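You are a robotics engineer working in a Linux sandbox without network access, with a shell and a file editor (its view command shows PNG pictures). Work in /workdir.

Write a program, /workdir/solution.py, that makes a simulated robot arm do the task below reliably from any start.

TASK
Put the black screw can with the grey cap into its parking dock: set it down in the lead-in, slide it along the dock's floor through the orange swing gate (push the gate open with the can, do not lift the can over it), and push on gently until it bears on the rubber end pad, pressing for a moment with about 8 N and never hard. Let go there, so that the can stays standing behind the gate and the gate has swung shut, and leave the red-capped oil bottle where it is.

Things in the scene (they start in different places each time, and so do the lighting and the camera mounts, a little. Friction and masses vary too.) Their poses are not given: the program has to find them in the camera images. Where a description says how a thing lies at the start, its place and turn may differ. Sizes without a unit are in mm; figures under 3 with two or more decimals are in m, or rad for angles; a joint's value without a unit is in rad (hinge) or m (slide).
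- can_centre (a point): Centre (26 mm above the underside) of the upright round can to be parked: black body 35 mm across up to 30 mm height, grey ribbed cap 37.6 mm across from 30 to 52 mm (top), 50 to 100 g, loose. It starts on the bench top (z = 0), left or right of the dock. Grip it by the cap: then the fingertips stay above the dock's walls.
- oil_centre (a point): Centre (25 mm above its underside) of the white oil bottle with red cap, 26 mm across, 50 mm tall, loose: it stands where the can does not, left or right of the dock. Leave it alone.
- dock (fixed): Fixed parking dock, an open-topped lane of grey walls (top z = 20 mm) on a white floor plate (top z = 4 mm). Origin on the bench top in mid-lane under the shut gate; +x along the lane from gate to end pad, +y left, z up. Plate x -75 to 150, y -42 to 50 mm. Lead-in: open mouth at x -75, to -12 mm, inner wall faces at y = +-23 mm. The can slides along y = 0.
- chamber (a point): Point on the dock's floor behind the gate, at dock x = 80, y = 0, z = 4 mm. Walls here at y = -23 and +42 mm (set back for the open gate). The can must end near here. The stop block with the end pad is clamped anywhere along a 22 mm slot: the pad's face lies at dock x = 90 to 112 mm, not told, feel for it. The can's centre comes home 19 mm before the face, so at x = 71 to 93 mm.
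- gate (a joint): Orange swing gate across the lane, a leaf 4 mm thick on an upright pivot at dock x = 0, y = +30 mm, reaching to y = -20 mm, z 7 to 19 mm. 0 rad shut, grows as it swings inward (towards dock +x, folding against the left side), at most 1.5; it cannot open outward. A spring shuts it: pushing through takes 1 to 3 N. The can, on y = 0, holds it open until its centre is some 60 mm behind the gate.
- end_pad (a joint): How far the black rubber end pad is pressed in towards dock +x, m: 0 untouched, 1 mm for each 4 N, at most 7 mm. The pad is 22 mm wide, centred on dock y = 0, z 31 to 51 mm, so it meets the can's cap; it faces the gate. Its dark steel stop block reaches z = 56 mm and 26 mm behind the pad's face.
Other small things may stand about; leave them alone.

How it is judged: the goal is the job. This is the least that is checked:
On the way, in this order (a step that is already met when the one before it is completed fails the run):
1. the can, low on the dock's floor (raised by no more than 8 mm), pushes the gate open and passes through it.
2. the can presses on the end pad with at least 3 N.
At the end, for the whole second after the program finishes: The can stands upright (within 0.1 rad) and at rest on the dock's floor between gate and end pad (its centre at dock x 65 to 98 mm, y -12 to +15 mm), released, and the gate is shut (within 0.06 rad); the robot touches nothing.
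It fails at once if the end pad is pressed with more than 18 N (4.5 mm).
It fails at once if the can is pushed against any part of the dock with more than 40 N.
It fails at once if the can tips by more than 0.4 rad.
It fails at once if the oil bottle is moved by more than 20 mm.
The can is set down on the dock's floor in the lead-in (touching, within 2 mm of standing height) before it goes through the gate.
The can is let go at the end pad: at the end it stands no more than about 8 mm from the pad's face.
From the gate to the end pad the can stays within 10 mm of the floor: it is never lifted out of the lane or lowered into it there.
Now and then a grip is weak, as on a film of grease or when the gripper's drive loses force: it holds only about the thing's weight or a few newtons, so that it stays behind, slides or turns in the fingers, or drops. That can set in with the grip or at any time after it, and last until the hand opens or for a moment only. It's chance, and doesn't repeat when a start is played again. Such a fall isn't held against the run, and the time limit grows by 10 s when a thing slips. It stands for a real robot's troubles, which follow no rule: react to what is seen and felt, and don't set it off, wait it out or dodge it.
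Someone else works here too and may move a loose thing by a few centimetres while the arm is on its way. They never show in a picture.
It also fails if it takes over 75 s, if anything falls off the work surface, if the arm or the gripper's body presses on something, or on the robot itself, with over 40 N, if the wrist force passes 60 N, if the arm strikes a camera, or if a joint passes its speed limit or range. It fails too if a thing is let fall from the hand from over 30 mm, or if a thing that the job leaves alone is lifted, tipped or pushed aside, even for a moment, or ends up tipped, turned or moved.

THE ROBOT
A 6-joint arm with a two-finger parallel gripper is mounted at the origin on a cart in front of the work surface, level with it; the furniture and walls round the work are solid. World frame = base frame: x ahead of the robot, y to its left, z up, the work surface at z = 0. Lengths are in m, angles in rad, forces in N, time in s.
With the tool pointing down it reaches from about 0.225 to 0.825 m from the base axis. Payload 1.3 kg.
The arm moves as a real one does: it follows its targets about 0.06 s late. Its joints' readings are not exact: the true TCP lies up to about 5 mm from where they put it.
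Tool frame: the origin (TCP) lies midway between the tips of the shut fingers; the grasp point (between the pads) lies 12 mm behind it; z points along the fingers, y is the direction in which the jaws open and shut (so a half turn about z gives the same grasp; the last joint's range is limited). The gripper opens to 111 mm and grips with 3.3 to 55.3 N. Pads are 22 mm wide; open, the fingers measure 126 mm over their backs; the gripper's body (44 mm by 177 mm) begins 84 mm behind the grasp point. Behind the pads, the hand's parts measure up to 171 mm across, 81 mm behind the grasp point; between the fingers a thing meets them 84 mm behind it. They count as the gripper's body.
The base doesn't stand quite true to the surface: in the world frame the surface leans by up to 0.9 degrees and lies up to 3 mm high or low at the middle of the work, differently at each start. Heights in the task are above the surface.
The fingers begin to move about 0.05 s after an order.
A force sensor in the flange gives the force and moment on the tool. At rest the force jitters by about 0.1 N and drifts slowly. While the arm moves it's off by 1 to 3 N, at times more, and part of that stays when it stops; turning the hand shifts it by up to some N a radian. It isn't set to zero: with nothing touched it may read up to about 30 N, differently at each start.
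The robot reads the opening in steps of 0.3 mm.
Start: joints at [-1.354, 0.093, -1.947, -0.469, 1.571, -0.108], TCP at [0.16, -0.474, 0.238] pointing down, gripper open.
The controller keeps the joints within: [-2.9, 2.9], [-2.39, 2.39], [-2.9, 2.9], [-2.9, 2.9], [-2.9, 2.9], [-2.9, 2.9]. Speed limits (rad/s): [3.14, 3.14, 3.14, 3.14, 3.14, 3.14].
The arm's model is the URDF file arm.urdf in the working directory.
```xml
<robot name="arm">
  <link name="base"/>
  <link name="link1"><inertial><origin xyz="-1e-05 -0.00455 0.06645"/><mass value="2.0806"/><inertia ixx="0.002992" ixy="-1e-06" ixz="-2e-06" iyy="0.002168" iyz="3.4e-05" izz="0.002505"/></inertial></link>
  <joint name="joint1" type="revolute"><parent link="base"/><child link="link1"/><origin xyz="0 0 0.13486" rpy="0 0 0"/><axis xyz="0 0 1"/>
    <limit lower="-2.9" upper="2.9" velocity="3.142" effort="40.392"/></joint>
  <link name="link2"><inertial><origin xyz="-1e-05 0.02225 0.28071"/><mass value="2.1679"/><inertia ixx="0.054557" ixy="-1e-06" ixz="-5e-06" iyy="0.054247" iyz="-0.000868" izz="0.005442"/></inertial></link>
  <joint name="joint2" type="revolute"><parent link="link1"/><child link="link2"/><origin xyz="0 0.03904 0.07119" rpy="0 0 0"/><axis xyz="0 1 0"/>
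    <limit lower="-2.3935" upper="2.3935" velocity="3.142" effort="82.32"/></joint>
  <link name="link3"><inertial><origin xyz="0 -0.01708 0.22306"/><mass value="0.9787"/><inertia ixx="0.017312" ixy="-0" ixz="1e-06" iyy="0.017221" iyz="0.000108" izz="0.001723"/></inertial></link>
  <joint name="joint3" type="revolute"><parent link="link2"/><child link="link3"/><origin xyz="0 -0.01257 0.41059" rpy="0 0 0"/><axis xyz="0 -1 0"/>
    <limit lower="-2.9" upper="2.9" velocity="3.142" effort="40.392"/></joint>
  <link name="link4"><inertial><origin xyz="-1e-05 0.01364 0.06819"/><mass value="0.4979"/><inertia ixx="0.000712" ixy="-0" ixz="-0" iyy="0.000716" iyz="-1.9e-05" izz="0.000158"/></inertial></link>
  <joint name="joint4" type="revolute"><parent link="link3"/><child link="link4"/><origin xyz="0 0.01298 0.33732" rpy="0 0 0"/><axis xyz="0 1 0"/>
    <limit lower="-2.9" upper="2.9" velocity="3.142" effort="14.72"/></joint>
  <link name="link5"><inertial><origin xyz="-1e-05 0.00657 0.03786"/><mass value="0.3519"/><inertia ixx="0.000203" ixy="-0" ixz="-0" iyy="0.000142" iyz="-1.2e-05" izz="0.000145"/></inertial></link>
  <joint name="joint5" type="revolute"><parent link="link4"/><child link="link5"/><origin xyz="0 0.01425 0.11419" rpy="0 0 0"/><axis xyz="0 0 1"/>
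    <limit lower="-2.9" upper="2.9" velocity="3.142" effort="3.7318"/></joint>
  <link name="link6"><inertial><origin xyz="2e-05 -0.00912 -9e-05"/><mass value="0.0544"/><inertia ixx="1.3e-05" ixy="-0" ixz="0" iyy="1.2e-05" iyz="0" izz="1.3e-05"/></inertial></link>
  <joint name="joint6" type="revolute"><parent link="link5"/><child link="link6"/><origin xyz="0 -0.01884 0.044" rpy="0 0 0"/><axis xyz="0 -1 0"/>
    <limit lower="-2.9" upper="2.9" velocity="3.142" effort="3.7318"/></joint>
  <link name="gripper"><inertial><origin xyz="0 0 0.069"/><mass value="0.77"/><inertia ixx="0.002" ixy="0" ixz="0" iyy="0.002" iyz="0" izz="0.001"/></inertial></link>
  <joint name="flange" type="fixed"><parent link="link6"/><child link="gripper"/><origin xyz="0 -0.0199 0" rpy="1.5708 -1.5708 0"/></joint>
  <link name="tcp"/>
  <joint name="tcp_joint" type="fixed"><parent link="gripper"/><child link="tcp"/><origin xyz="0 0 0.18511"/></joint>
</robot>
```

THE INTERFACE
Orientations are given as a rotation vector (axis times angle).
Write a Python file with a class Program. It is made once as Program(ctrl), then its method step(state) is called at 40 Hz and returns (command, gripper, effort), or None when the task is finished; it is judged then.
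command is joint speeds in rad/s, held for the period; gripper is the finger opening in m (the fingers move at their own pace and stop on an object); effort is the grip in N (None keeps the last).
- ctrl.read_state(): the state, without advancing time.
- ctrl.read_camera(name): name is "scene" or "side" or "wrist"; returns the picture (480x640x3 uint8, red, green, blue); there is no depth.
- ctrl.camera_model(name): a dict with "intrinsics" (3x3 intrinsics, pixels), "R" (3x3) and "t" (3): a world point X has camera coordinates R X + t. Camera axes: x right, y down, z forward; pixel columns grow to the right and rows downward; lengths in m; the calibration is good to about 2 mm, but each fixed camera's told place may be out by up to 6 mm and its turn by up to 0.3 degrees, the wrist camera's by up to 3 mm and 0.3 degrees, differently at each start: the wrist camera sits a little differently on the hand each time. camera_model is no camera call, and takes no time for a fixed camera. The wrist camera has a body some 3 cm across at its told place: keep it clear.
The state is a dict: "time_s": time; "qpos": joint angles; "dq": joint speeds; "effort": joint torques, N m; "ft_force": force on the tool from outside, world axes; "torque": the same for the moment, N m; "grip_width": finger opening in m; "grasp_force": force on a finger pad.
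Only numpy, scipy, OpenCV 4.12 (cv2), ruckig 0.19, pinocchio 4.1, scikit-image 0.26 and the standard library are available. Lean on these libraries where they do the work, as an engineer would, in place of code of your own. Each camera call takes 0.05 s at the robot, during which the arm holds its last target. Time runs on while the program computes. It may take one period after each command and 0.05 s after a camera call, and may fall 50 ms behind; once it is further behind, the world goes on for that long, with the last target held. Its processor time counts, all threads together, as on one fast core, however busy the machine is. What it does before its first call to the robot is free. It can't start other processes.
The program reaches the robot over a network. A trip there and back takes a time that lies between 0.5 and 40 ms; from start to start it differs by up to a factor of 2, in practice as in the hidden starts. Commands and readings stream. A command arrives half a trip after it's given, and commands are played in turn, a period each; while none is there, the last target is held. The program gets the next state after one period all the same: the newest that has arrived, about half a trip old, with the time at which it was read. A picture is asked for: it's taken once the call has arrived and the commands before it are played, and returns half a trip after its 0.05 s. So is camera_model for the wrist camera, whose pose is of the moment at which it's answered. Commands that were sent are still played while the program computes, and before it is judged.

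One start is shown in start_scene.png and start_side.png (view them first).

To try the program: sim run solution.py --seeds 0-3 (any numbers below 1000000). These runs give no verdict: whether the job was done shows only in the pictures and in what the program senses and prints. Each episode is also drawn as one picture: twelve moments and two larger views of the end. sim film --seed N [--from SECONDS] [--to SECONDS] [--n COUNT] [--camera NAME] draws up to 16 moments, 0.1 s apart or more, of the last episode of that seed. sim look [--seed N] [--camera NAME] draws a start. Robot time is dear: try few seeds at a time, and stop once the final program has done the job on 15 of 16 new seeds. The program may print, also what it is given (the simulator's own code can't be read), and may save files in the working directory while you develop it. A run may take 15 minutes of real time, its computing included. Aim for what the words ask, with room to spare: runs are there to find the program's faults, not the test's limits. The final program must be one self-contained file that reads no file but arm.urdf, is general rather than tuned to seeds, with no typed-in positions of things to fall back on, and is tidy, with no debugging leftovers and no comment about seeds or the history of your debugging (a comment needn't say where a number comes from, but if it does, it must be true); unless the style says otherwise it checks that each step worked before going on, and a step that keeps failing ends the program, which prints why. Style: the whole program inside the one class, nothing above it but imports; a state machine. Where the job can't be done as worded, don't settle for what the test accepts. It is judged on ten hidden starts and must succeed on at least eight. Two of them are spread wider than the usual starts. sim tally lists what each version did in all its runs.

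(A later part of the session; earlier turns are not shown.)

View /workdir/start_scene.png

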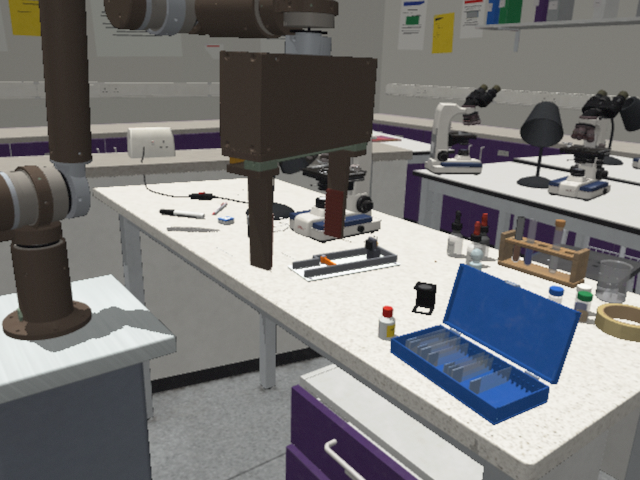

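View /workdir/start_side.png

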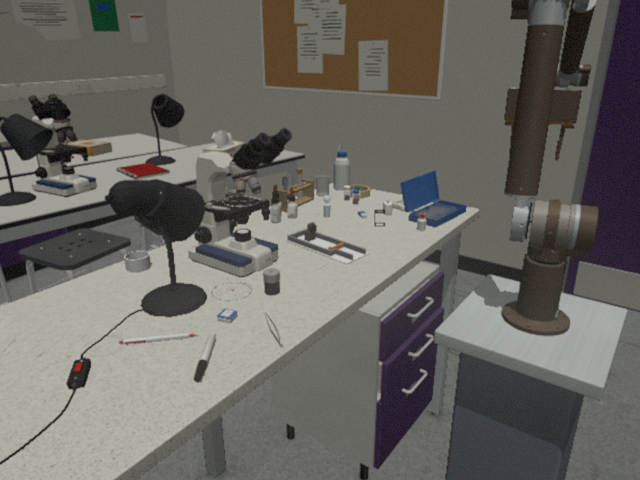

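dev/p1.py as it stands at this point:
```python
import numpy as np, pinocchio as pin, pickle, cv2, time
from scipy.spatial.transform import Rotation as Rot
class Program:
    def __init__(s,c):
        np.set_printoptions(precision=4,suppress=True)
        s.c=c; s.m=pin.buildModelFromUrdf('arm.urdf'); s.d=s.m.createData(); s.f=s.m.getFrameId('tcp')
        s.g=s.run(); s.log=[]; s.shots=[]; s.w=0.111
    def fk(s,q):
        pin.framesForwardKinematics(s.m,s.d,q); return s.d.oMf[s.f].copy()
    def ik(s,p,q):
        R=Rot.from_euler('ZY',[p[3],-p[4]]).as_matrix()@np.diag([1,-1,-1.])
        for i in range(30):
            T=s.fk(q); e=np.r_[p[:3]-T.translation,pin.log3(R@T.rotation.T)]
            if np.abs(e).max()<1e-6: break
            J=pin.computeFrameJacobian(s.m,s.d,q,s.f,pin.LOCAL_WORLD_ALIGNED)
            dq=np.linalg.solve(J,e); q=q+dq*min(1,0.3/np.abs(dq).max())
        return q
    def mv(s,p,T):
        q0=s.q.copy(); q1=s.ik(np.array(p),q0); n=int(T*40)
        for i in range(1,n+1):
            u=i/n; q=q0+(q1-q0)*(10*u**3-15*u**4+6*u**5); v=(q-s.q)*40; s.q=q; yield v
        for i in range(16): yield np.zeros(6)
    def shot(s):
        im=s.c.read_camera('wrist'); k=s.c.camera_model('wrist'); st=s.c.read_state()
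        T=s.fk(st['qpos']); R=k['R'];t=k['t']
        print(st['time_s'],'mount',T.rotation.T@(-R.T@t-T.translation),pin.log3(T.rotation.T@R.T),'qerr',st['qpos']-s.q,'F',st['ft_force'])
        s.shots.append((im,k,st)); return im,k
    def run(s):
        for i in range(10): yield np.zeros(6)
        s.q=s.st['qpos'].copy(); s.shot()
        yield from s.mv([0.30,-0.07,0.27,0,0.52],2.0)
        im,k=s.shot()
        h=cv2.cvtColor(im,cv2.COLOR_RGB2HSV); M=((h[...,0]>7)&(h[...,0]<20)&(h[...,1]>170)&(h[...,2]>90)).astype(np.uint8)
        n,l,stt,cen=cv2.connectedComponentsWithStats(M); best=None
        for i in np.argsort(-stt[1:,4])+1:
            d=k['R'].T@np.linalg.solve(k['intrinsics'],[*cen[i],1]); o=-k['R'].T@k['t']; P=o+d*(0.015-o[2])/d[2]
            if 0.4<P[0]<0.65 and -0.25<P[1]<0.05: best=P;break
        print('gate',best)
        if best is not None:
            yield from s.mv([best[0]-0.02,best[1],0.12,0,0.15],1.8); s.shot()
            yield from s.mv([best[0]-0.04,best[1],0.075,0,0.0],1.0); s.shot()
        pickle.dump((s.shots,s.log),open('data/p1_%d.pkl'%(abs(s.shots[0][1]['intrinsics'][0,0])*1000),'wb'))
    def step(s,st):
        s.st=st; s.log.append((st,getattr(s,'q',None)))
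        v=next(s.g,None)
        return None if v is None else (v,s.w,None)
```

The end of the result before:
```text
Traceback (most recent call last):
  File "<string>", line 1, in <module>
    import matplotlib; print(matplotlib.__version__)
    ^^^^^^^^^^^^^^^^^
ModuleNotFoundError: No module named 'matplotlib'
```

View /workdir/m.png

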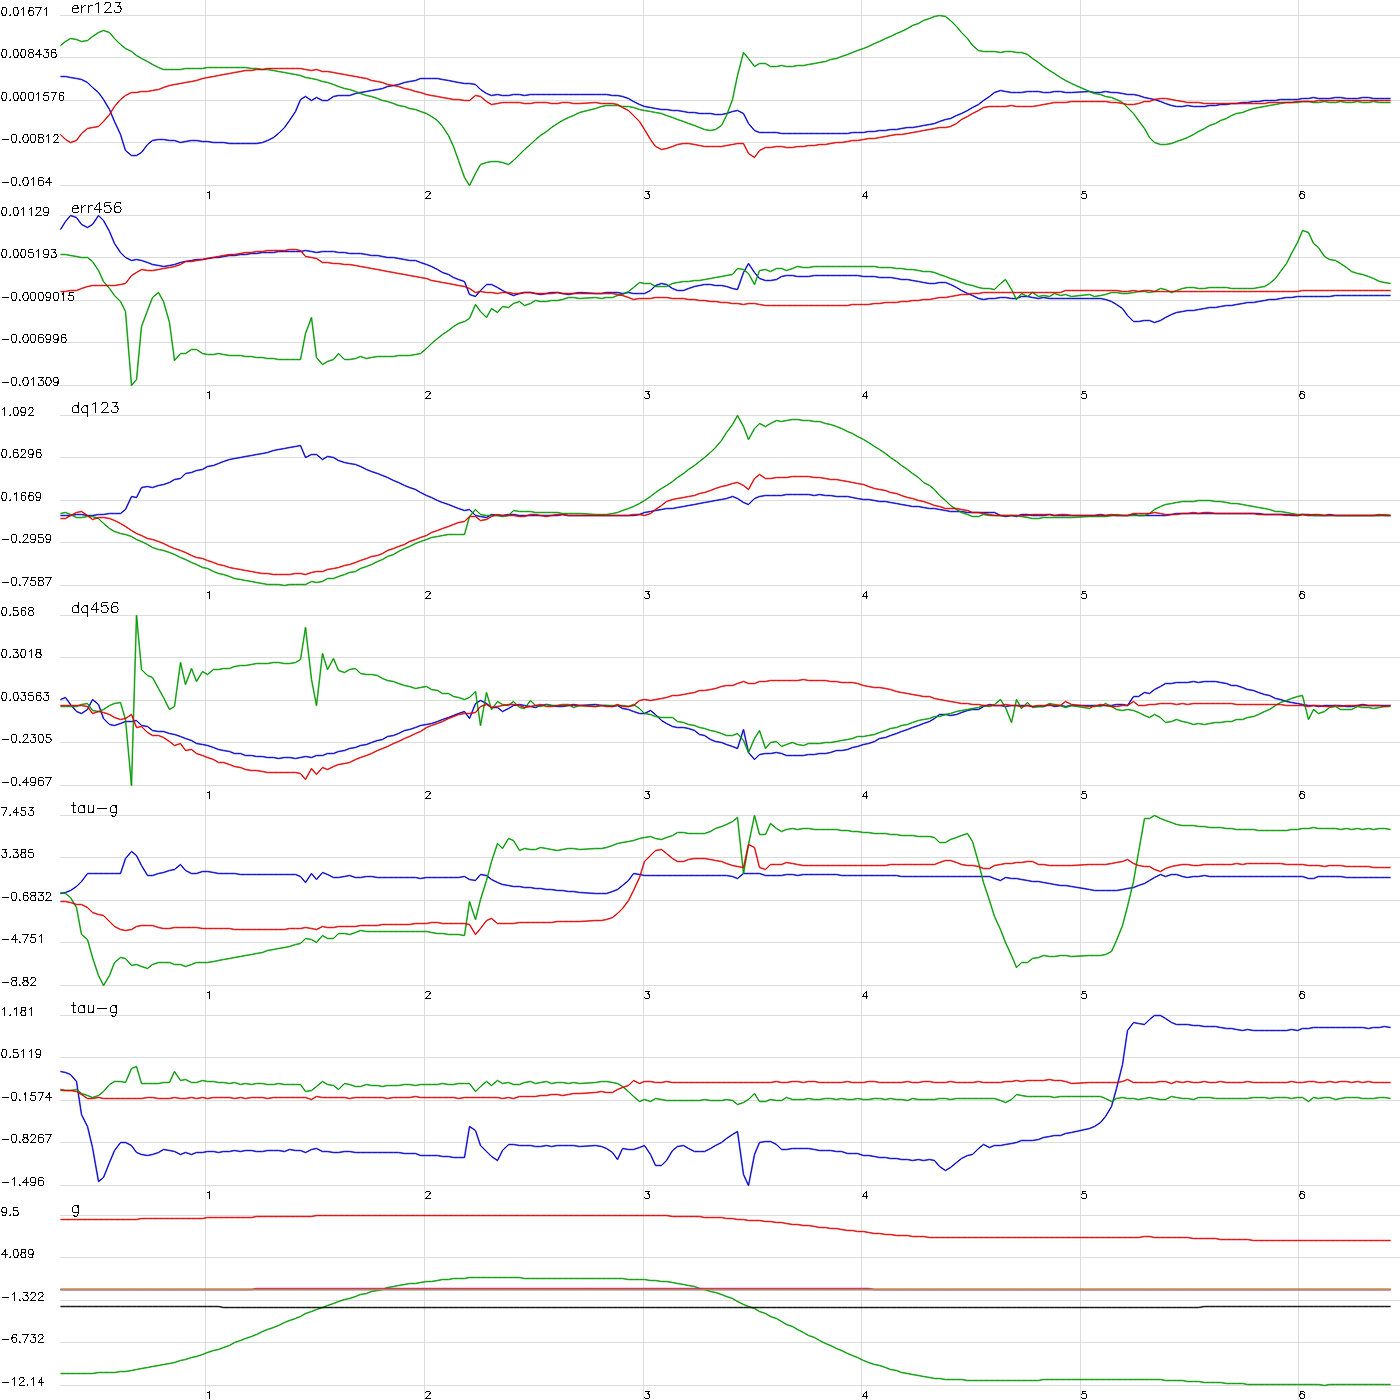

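```bash
cd /workdir; cat > dev/a3.py <<'E'
import pickle,numpy as np,cv2
S,L=pickle.load(open('data/p1_337793.pkl','rb'))
def rect(im,k,x0,y0,yaw,z,s=5):
    X,Y=np.meshgrid(np.arange(-90,170,1/s)/1e3,np.arange(60,-50,-1/s)/1e3)
    c,n=np.cos(yaw),np.sin(yaw);P=np.stack([x0+c*X-n*Y,y0+n*X+c*Y,X*0+z],-1)
    p=(P@k['R'].T+k['t'])@k['intrinsics'].T; p=(p[...,:2]/p[...,2:]).astype(np.float32)
    o=cv2.remap(im,p[...,0],p[...,1],cv2.INTER_CUBIC)[...,::-1].copy()
    for y in (23,-23,42,0,30): cv2.line(o,(0,(60-y)*s),(1300,(60-y)*s),(0,200,0))
    for x in (-75,-12,0,150): cv2.line(o,((x+90)*s,0),((x+90)*s,550),(0,200,0))
    return o
cv2.imwrite('m.png',np.vstack([rect(S[i][0],S[i][1],0.504,-0.1455,-0.14,z) for i,z in((2,.02),(3,.02),(2,.004))]))
E
python dev/a3.py
```

View /workdir/m.png

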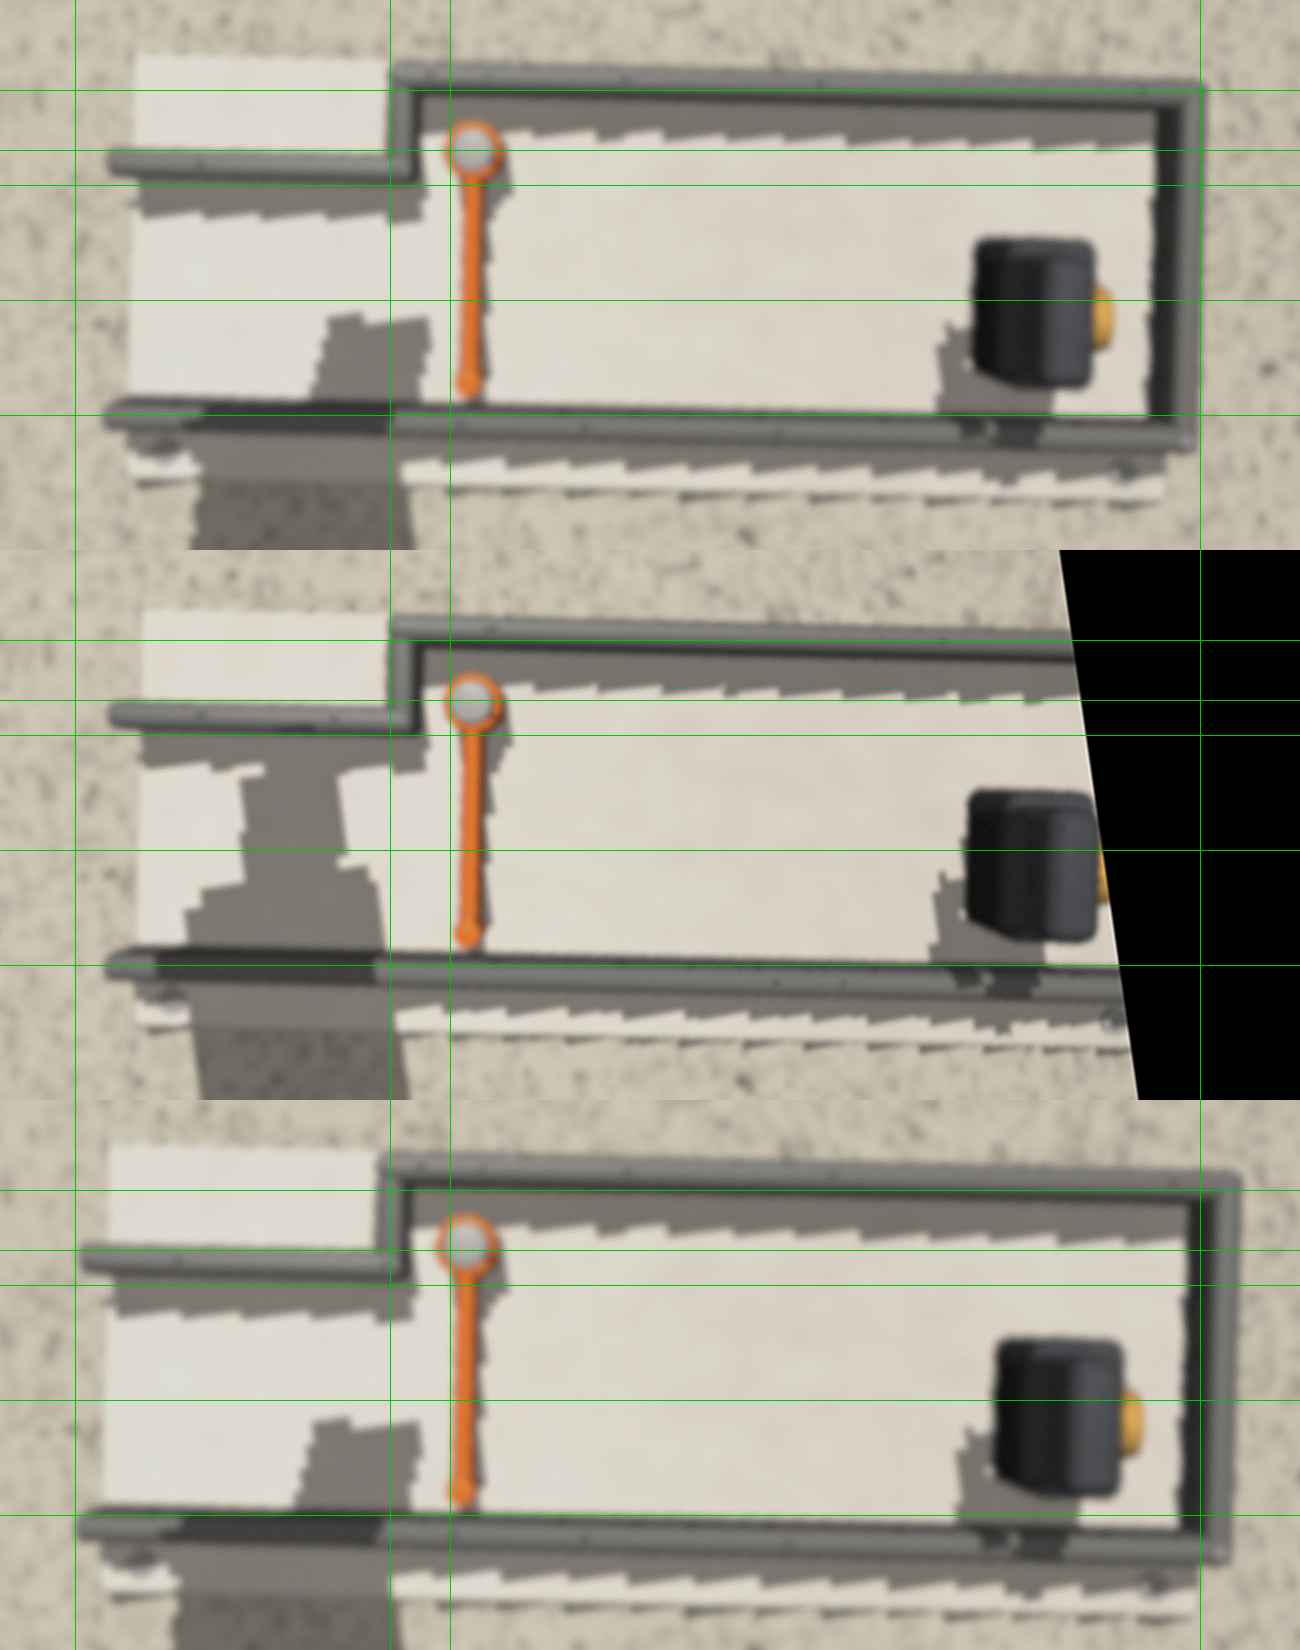

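```bash
cd /workdir; for s in $(seq 5 28); do sim look --seed $s --camera scene; done | awk '{print $2}' > l.txt; python -c "
import cv2,numpy as np
I=[cv2.resize(cv2.imread(f.strip())[170:380,180:520],None,fx=1.4,fy=1.4,interpolation=cv2.INTER_CUBIC) for f in open('l.txt')]
for i,m in enumerate(I): cv2.putText(m,str(i+5),(5,285),0,.7,(0,0,255),2)
cv2.imwrite('m.png',np.vstack([np.hstack(I[i:i+4]) for i in range(0,24,4)]))"
```

View /workdir/m.png

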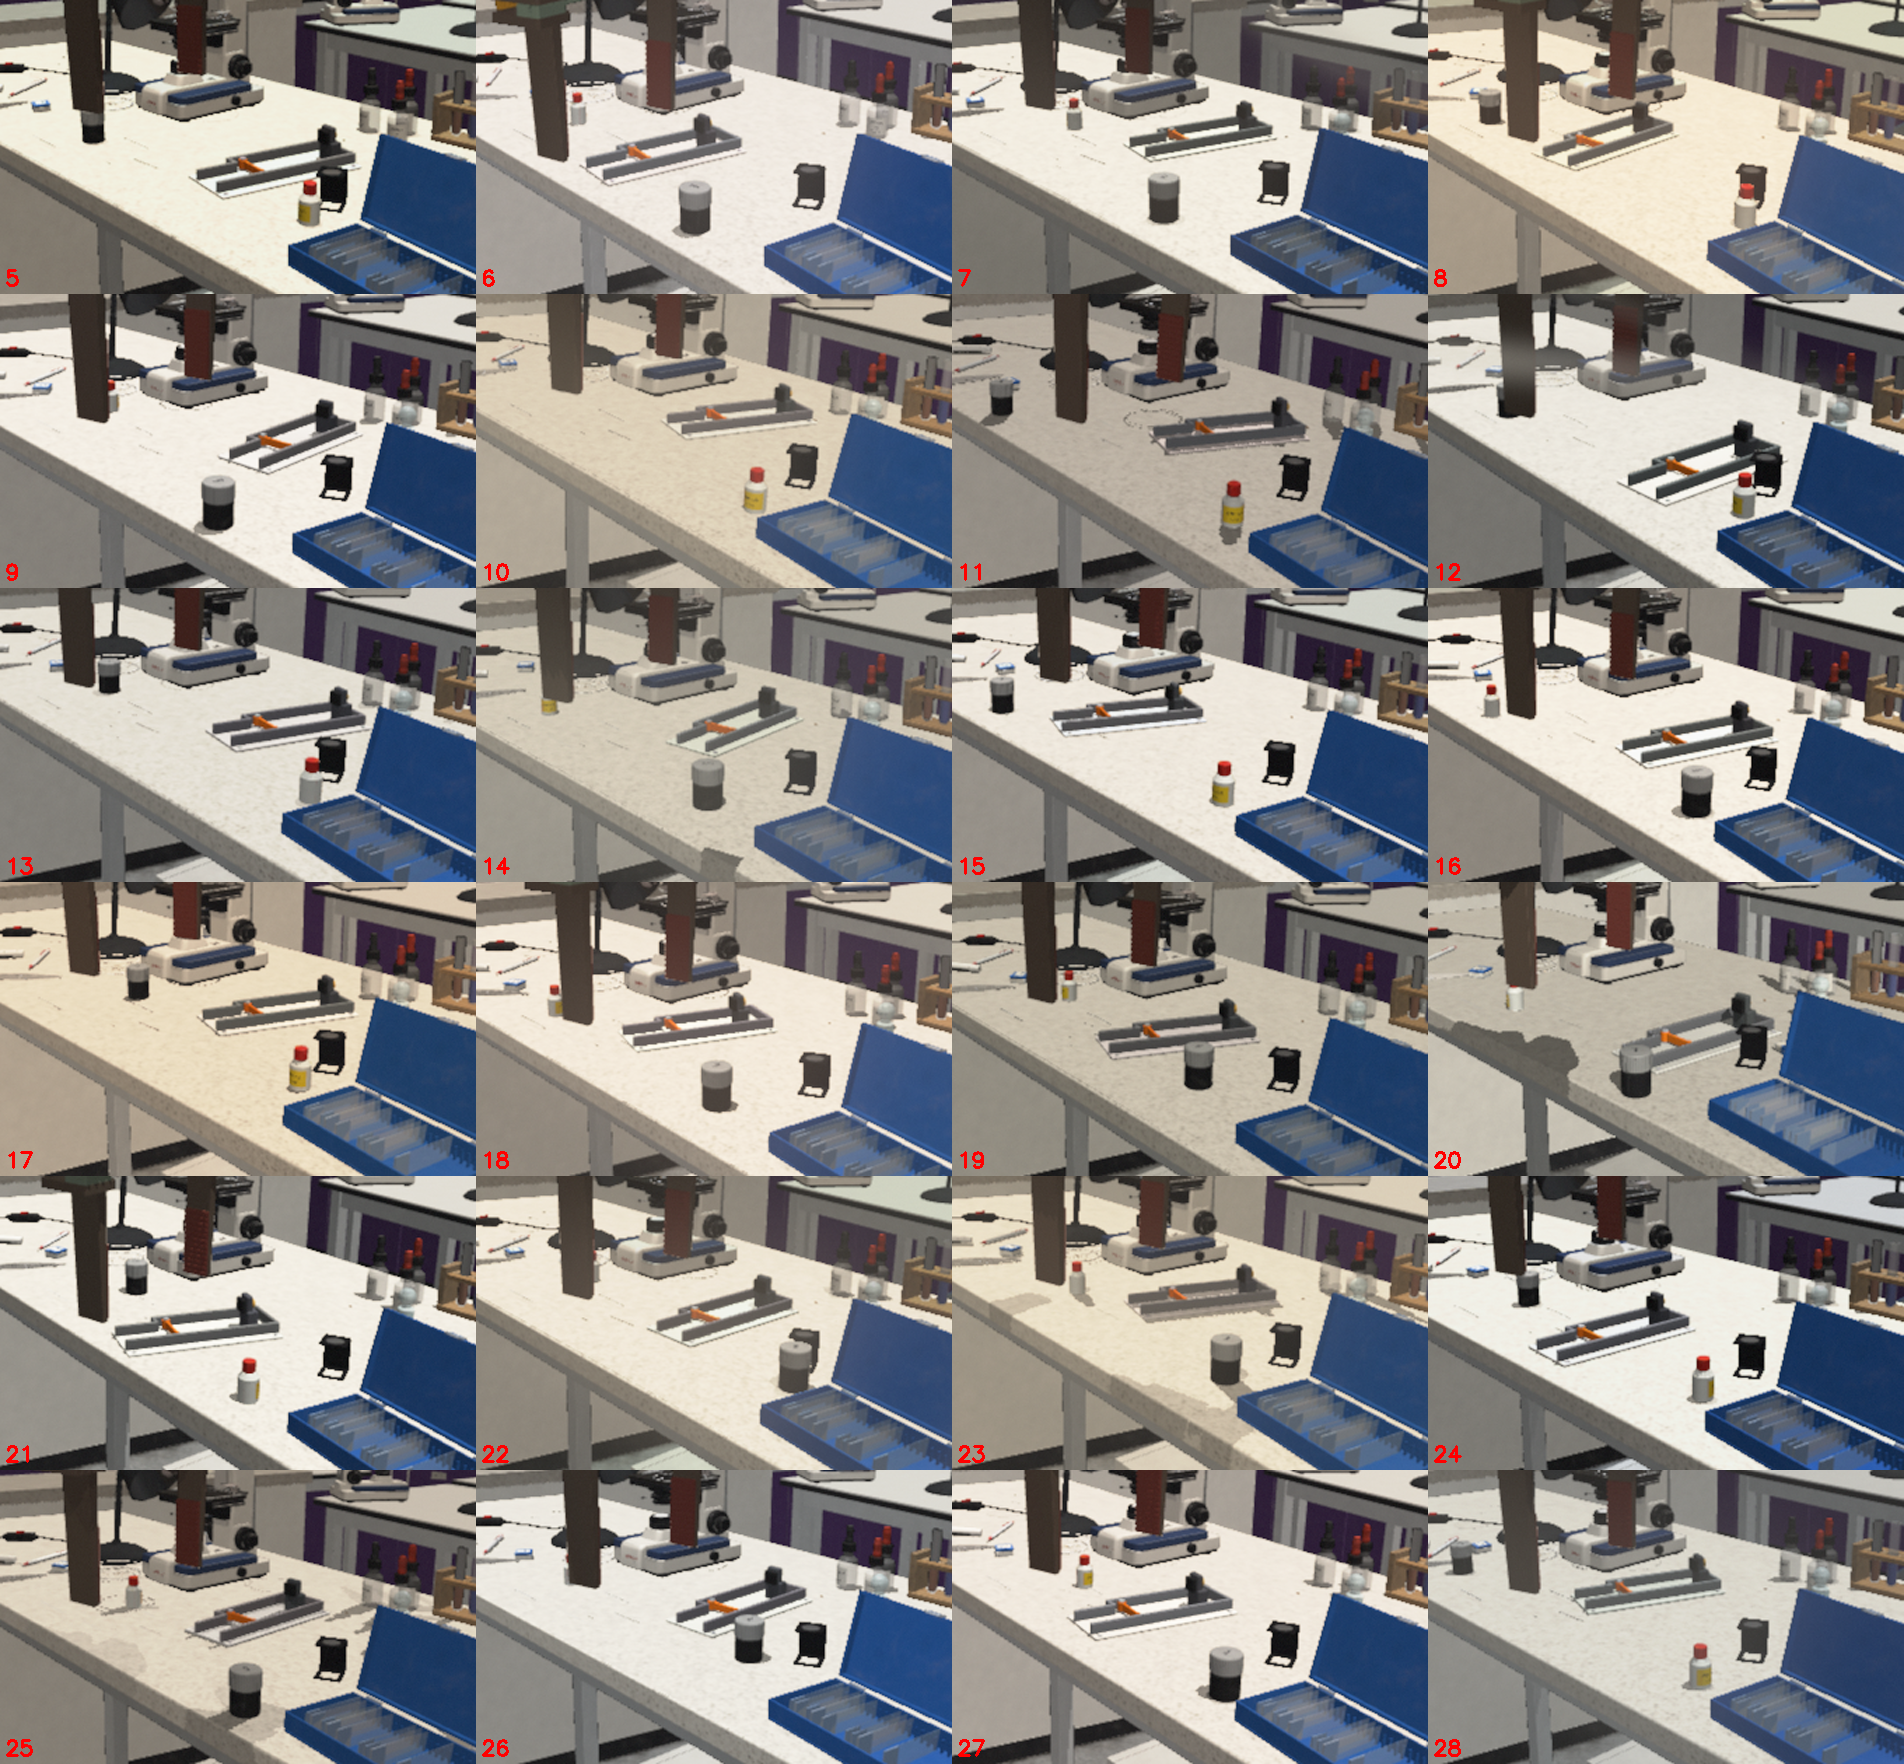

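```bash
cd /workdir; python - <<'E'
s=open('dev/p1.py').read()
a=s.index('    def run(s):'); b=s.index('    def step')
s=s[:a]+'''    def run(s):
        s.q=np.array([-1.354, 0.093, -1.947, -0.469, 1.571, -0.108]); q0=s.st['qpos']
        yield from s.mv([0.30,-0.07,0.27,0,0.52],1.6)
        s.shot()
        for n in ('scene','side'): s.shots.append((s.c.read_camera(n),s.c.camera_model(n),None))
        n='data/s_%d.pkl'%(s.c.camera_model('scene')['t'][0]*-1e6); print(n)
        pickle.dump(s.shots,open(n,'wb'))
'''+s[b:]
open('dev/p2.py','w').write(s)
E
sim run dev/p2.py --seeds 11,12,17,20,22,23,28 | grep -v drawn; python -c "
import pickle,glob,cv2,numpy as np
F=sorted(glob.glob('data/s_*'));print(F)
S=[pickle.load(open(f,'rb')) for f in F]
I=[s[0][0] for s in S]+[S[0][1][0],S[0][2][0]]
cv2.imwrite('m.png',np.vstack([np.hstack(I[i:i+3]) for i in (0,3,6)])[...,::-1])"
```

View /workdir/m.png

```text
seed 11: ran (3.46 s)
  peaks (forces smoothed over 0.04 s; joint_speed as a share of its limit): {'wrist_N': 2.38, 'joint_speed': 0.3}
  printed:
    2.05 mount [ 0.0725 -0.0026 -0.1636] [-0.2008 -0.2019  1.5603] qerr [ 0.0005 -0.0027 -0.0006  0.0002 -0.0009  0.0002] F [-4.4915  4.0423 -3.3153]
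    data/s_427323.pkl
seed 12: ran (3.46 s)
  peaks (forces smoothed over 0.04 s; joint_speed as a share of its limit): {'wrist_N': 2.44, 'joint_speed': 0.3}
  printed:
    2.05 mount [ 0.0725 -0.0026 -0.1636] [-0.2008 -0.2019  1.5603] qerr [ 0.0004 -0.002  -0.0005  0.0001 -0.0008  0.0004] F [ 4.4728  5.2345 -1.7442]
    data/s_440011.pkl
seed 17: ran (3.46 s)
  peaks (forces smoothed over 0.04 s; joint_speed as a share of its limit): {'wrist_N': 2.59, 'joint_speed': 0.31}
  printed:
    2.0583 mount [ 0.0725 -0.0026 -0.1636] [-0.2009 -0.2018  1.5603] qerr [ 0.002  -0.0017 -0.0006  0.0001 -0.0007 -0.    ] F [ 5.5394 -2.0042 -3.6585]
    data/s_443525.pkl
seed 20: ran (3.46 s)
  peaks (forces smoothed over 0.04 s; joint_speed as a share of its limit): {'wrist_N': 2.43, 'joint_speed': 0.3}
  printed:
    2.05 mount [ 0.0725 -0.0026 -0.1636] [-0.2008 -0.2019  1.5603] qerr [ 0.0017 -0.0028 -0.0006  0.0004 -0.0009  0.0004] F [-0.4442 -7.1955 -3.6923]
    data/s_451267.pkl
seed 22: ran (3.46 s)
  peaks (forces smoothed over 0.04 s; joint_speed as a share of its limit): {'wrist_N': 1.56, 'joint_speed': 0.3}
  printed:
    2.0583 mount [ 0.0725 -0.0026 -0.1637] [-0.2008 -0.2017  1.5602] qerr [ 0.0021 -0.0021 -0.     -0.     -0.0004 -0.0004] F [ 1.1593 -6.2697 -8.6874]
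    data/s_442259.pkl
seed 23: ran (3.46 s)
  peaks (forces smoothed over 0.04 s; joint_speed as a share of its limit): {'wrist_N': 2.29, 'joint_speed': 0.3}
  printed:
    2.05 mount [ 0.0725 -0.0026 -0.1636] [-0.2008 -0.2019  1.5603] qerr [ 0.001  -0.0024 -0.0002  0.0001 -0.0007  0.    ] F [-13.6134   9.9493  -0.7335]
    data/s_439628.pkl
seed 28: ran (3.46 s)
  peaks (forces smoothed over 0.04 s; joint_speed as a share of its limit): {'wrist_N': 2.72, 'joint_speed': 0.31}
  printed:
    2.05 mount [ 0.0725 -0.0026 -0.1636] [-0.2008 -0.2019  1.5603] qerr [ 0.001  -0.0019 -0.0001  0.0001 -0.0008  0.0004] F [-7.0982  4.6467  8.7264]
    data/s_444001.pkl
7 run
['data/s_427323.pkl', 'data/s_439628.pkl', 'data/s_440011.pkl', 'data/s_442259.pkl', 'data/s_443525.pkl', 'data/s_444001.pkl', 'data/s_451267.pkl']
```

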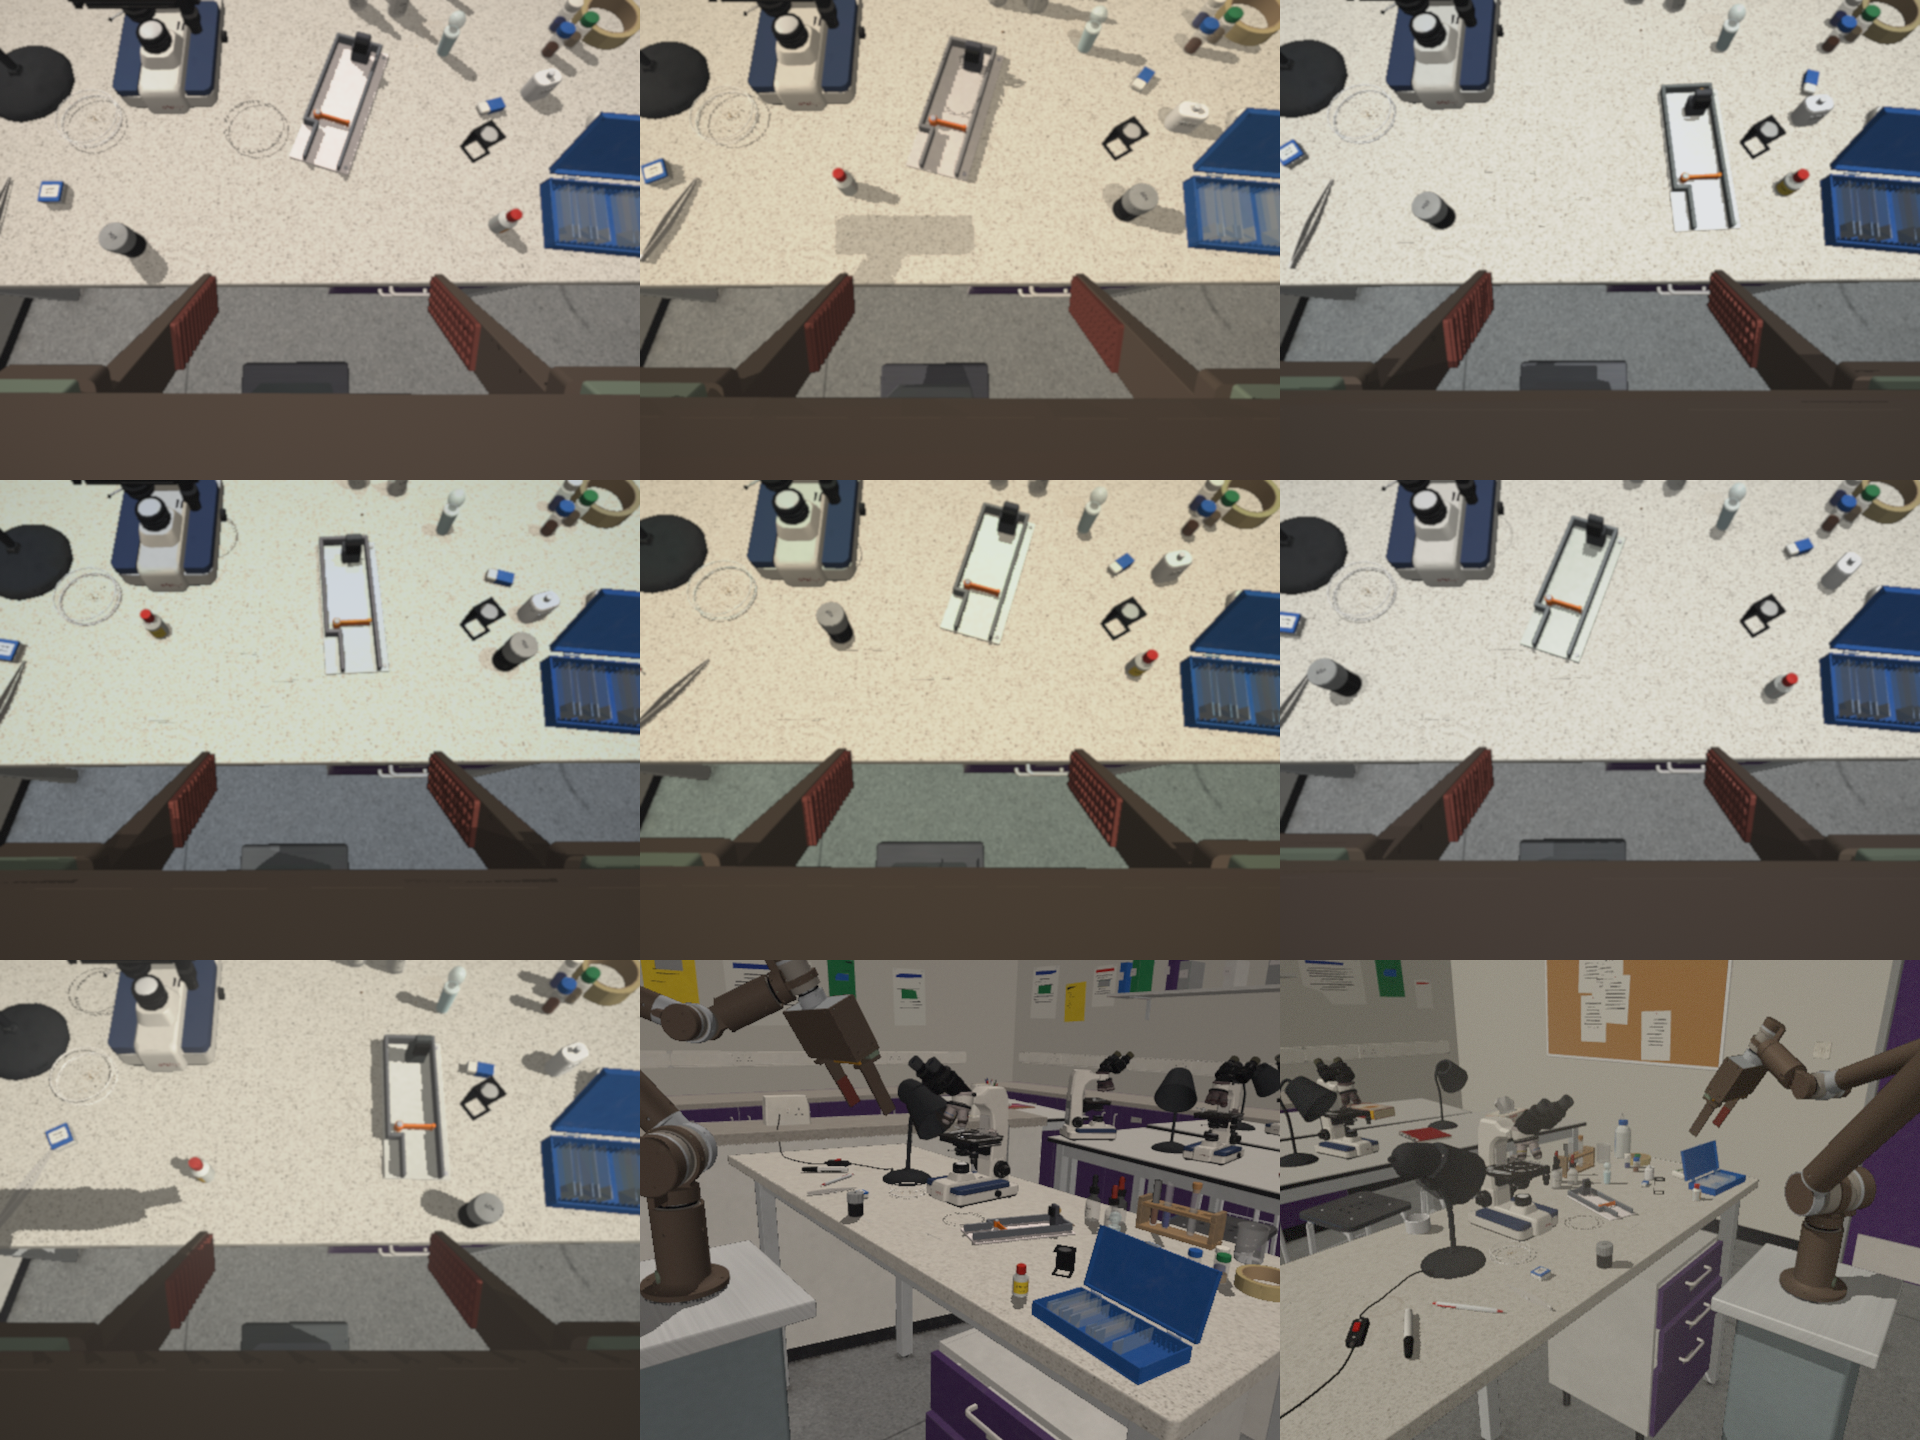

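```bash
cd /workdir; cat > dev/bp2.py <<'E'
import numpy as np,pickle,cv2
S=pickle.load(open('data/s_427323.pkl','rb'))
def ray(i,u,v):
    k=S[i][1];return -k['R'].T@k['t'], k['R'].T@np.linalg.solve(k['intrinsics'],[u,v,1])
def tri(a,b):
    o1,d1=ray(1,*a);o2,d2=ray(2,*b); s=np.linalg.lstsq(np.c_[d1,-d2],o2-o1,rcond=None)[0]; return (o1+s[0]*d1).round(3),(o2+s[1]*d2).round(3)
print('eye near',tri((289,102),(288,138)),'eye far',tri((274,103),(266,146)))
print('lamp',tri((275,140),(190,200)))
print('lid',tri((459,268),(433,182)), tri((582,312),(436,182)),tri((459,268),(402,190)))
a=S[1][0][70:330,230:600];b=S[2][0][100:360,100:470]
cv2.imwrite('m.png',cv2.resize(np.vstack([a,b]),None,fx=3,fy=3,interpolation=cv2.INTER_CUBIC)[...,::-1])
E
python dev/bp2.py
```

View /workdir/m.png

```text
eye near (array([0.549, 0.127, 0.331]), array([0.551, 0.126, 0.343])) eye far (array([0.554, 0.194, 0.325]), array([0.556, 0.194, 0.334]))
lamp (array([0.648, 0.332, 0.222]), array([0.65 , 0.331, 0.228]))
lid (array([ 0.441, -0.447,  0.139]), array([ 0.447, -0.448,  0.151])) (array([ 0.499, -0.596,  0.113]), array([ 0.5  , -0.596,  0.115])) (array([ 0.516, -0.392,  0.107]), array([ 0.523, -0.392,  0.124]))
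```

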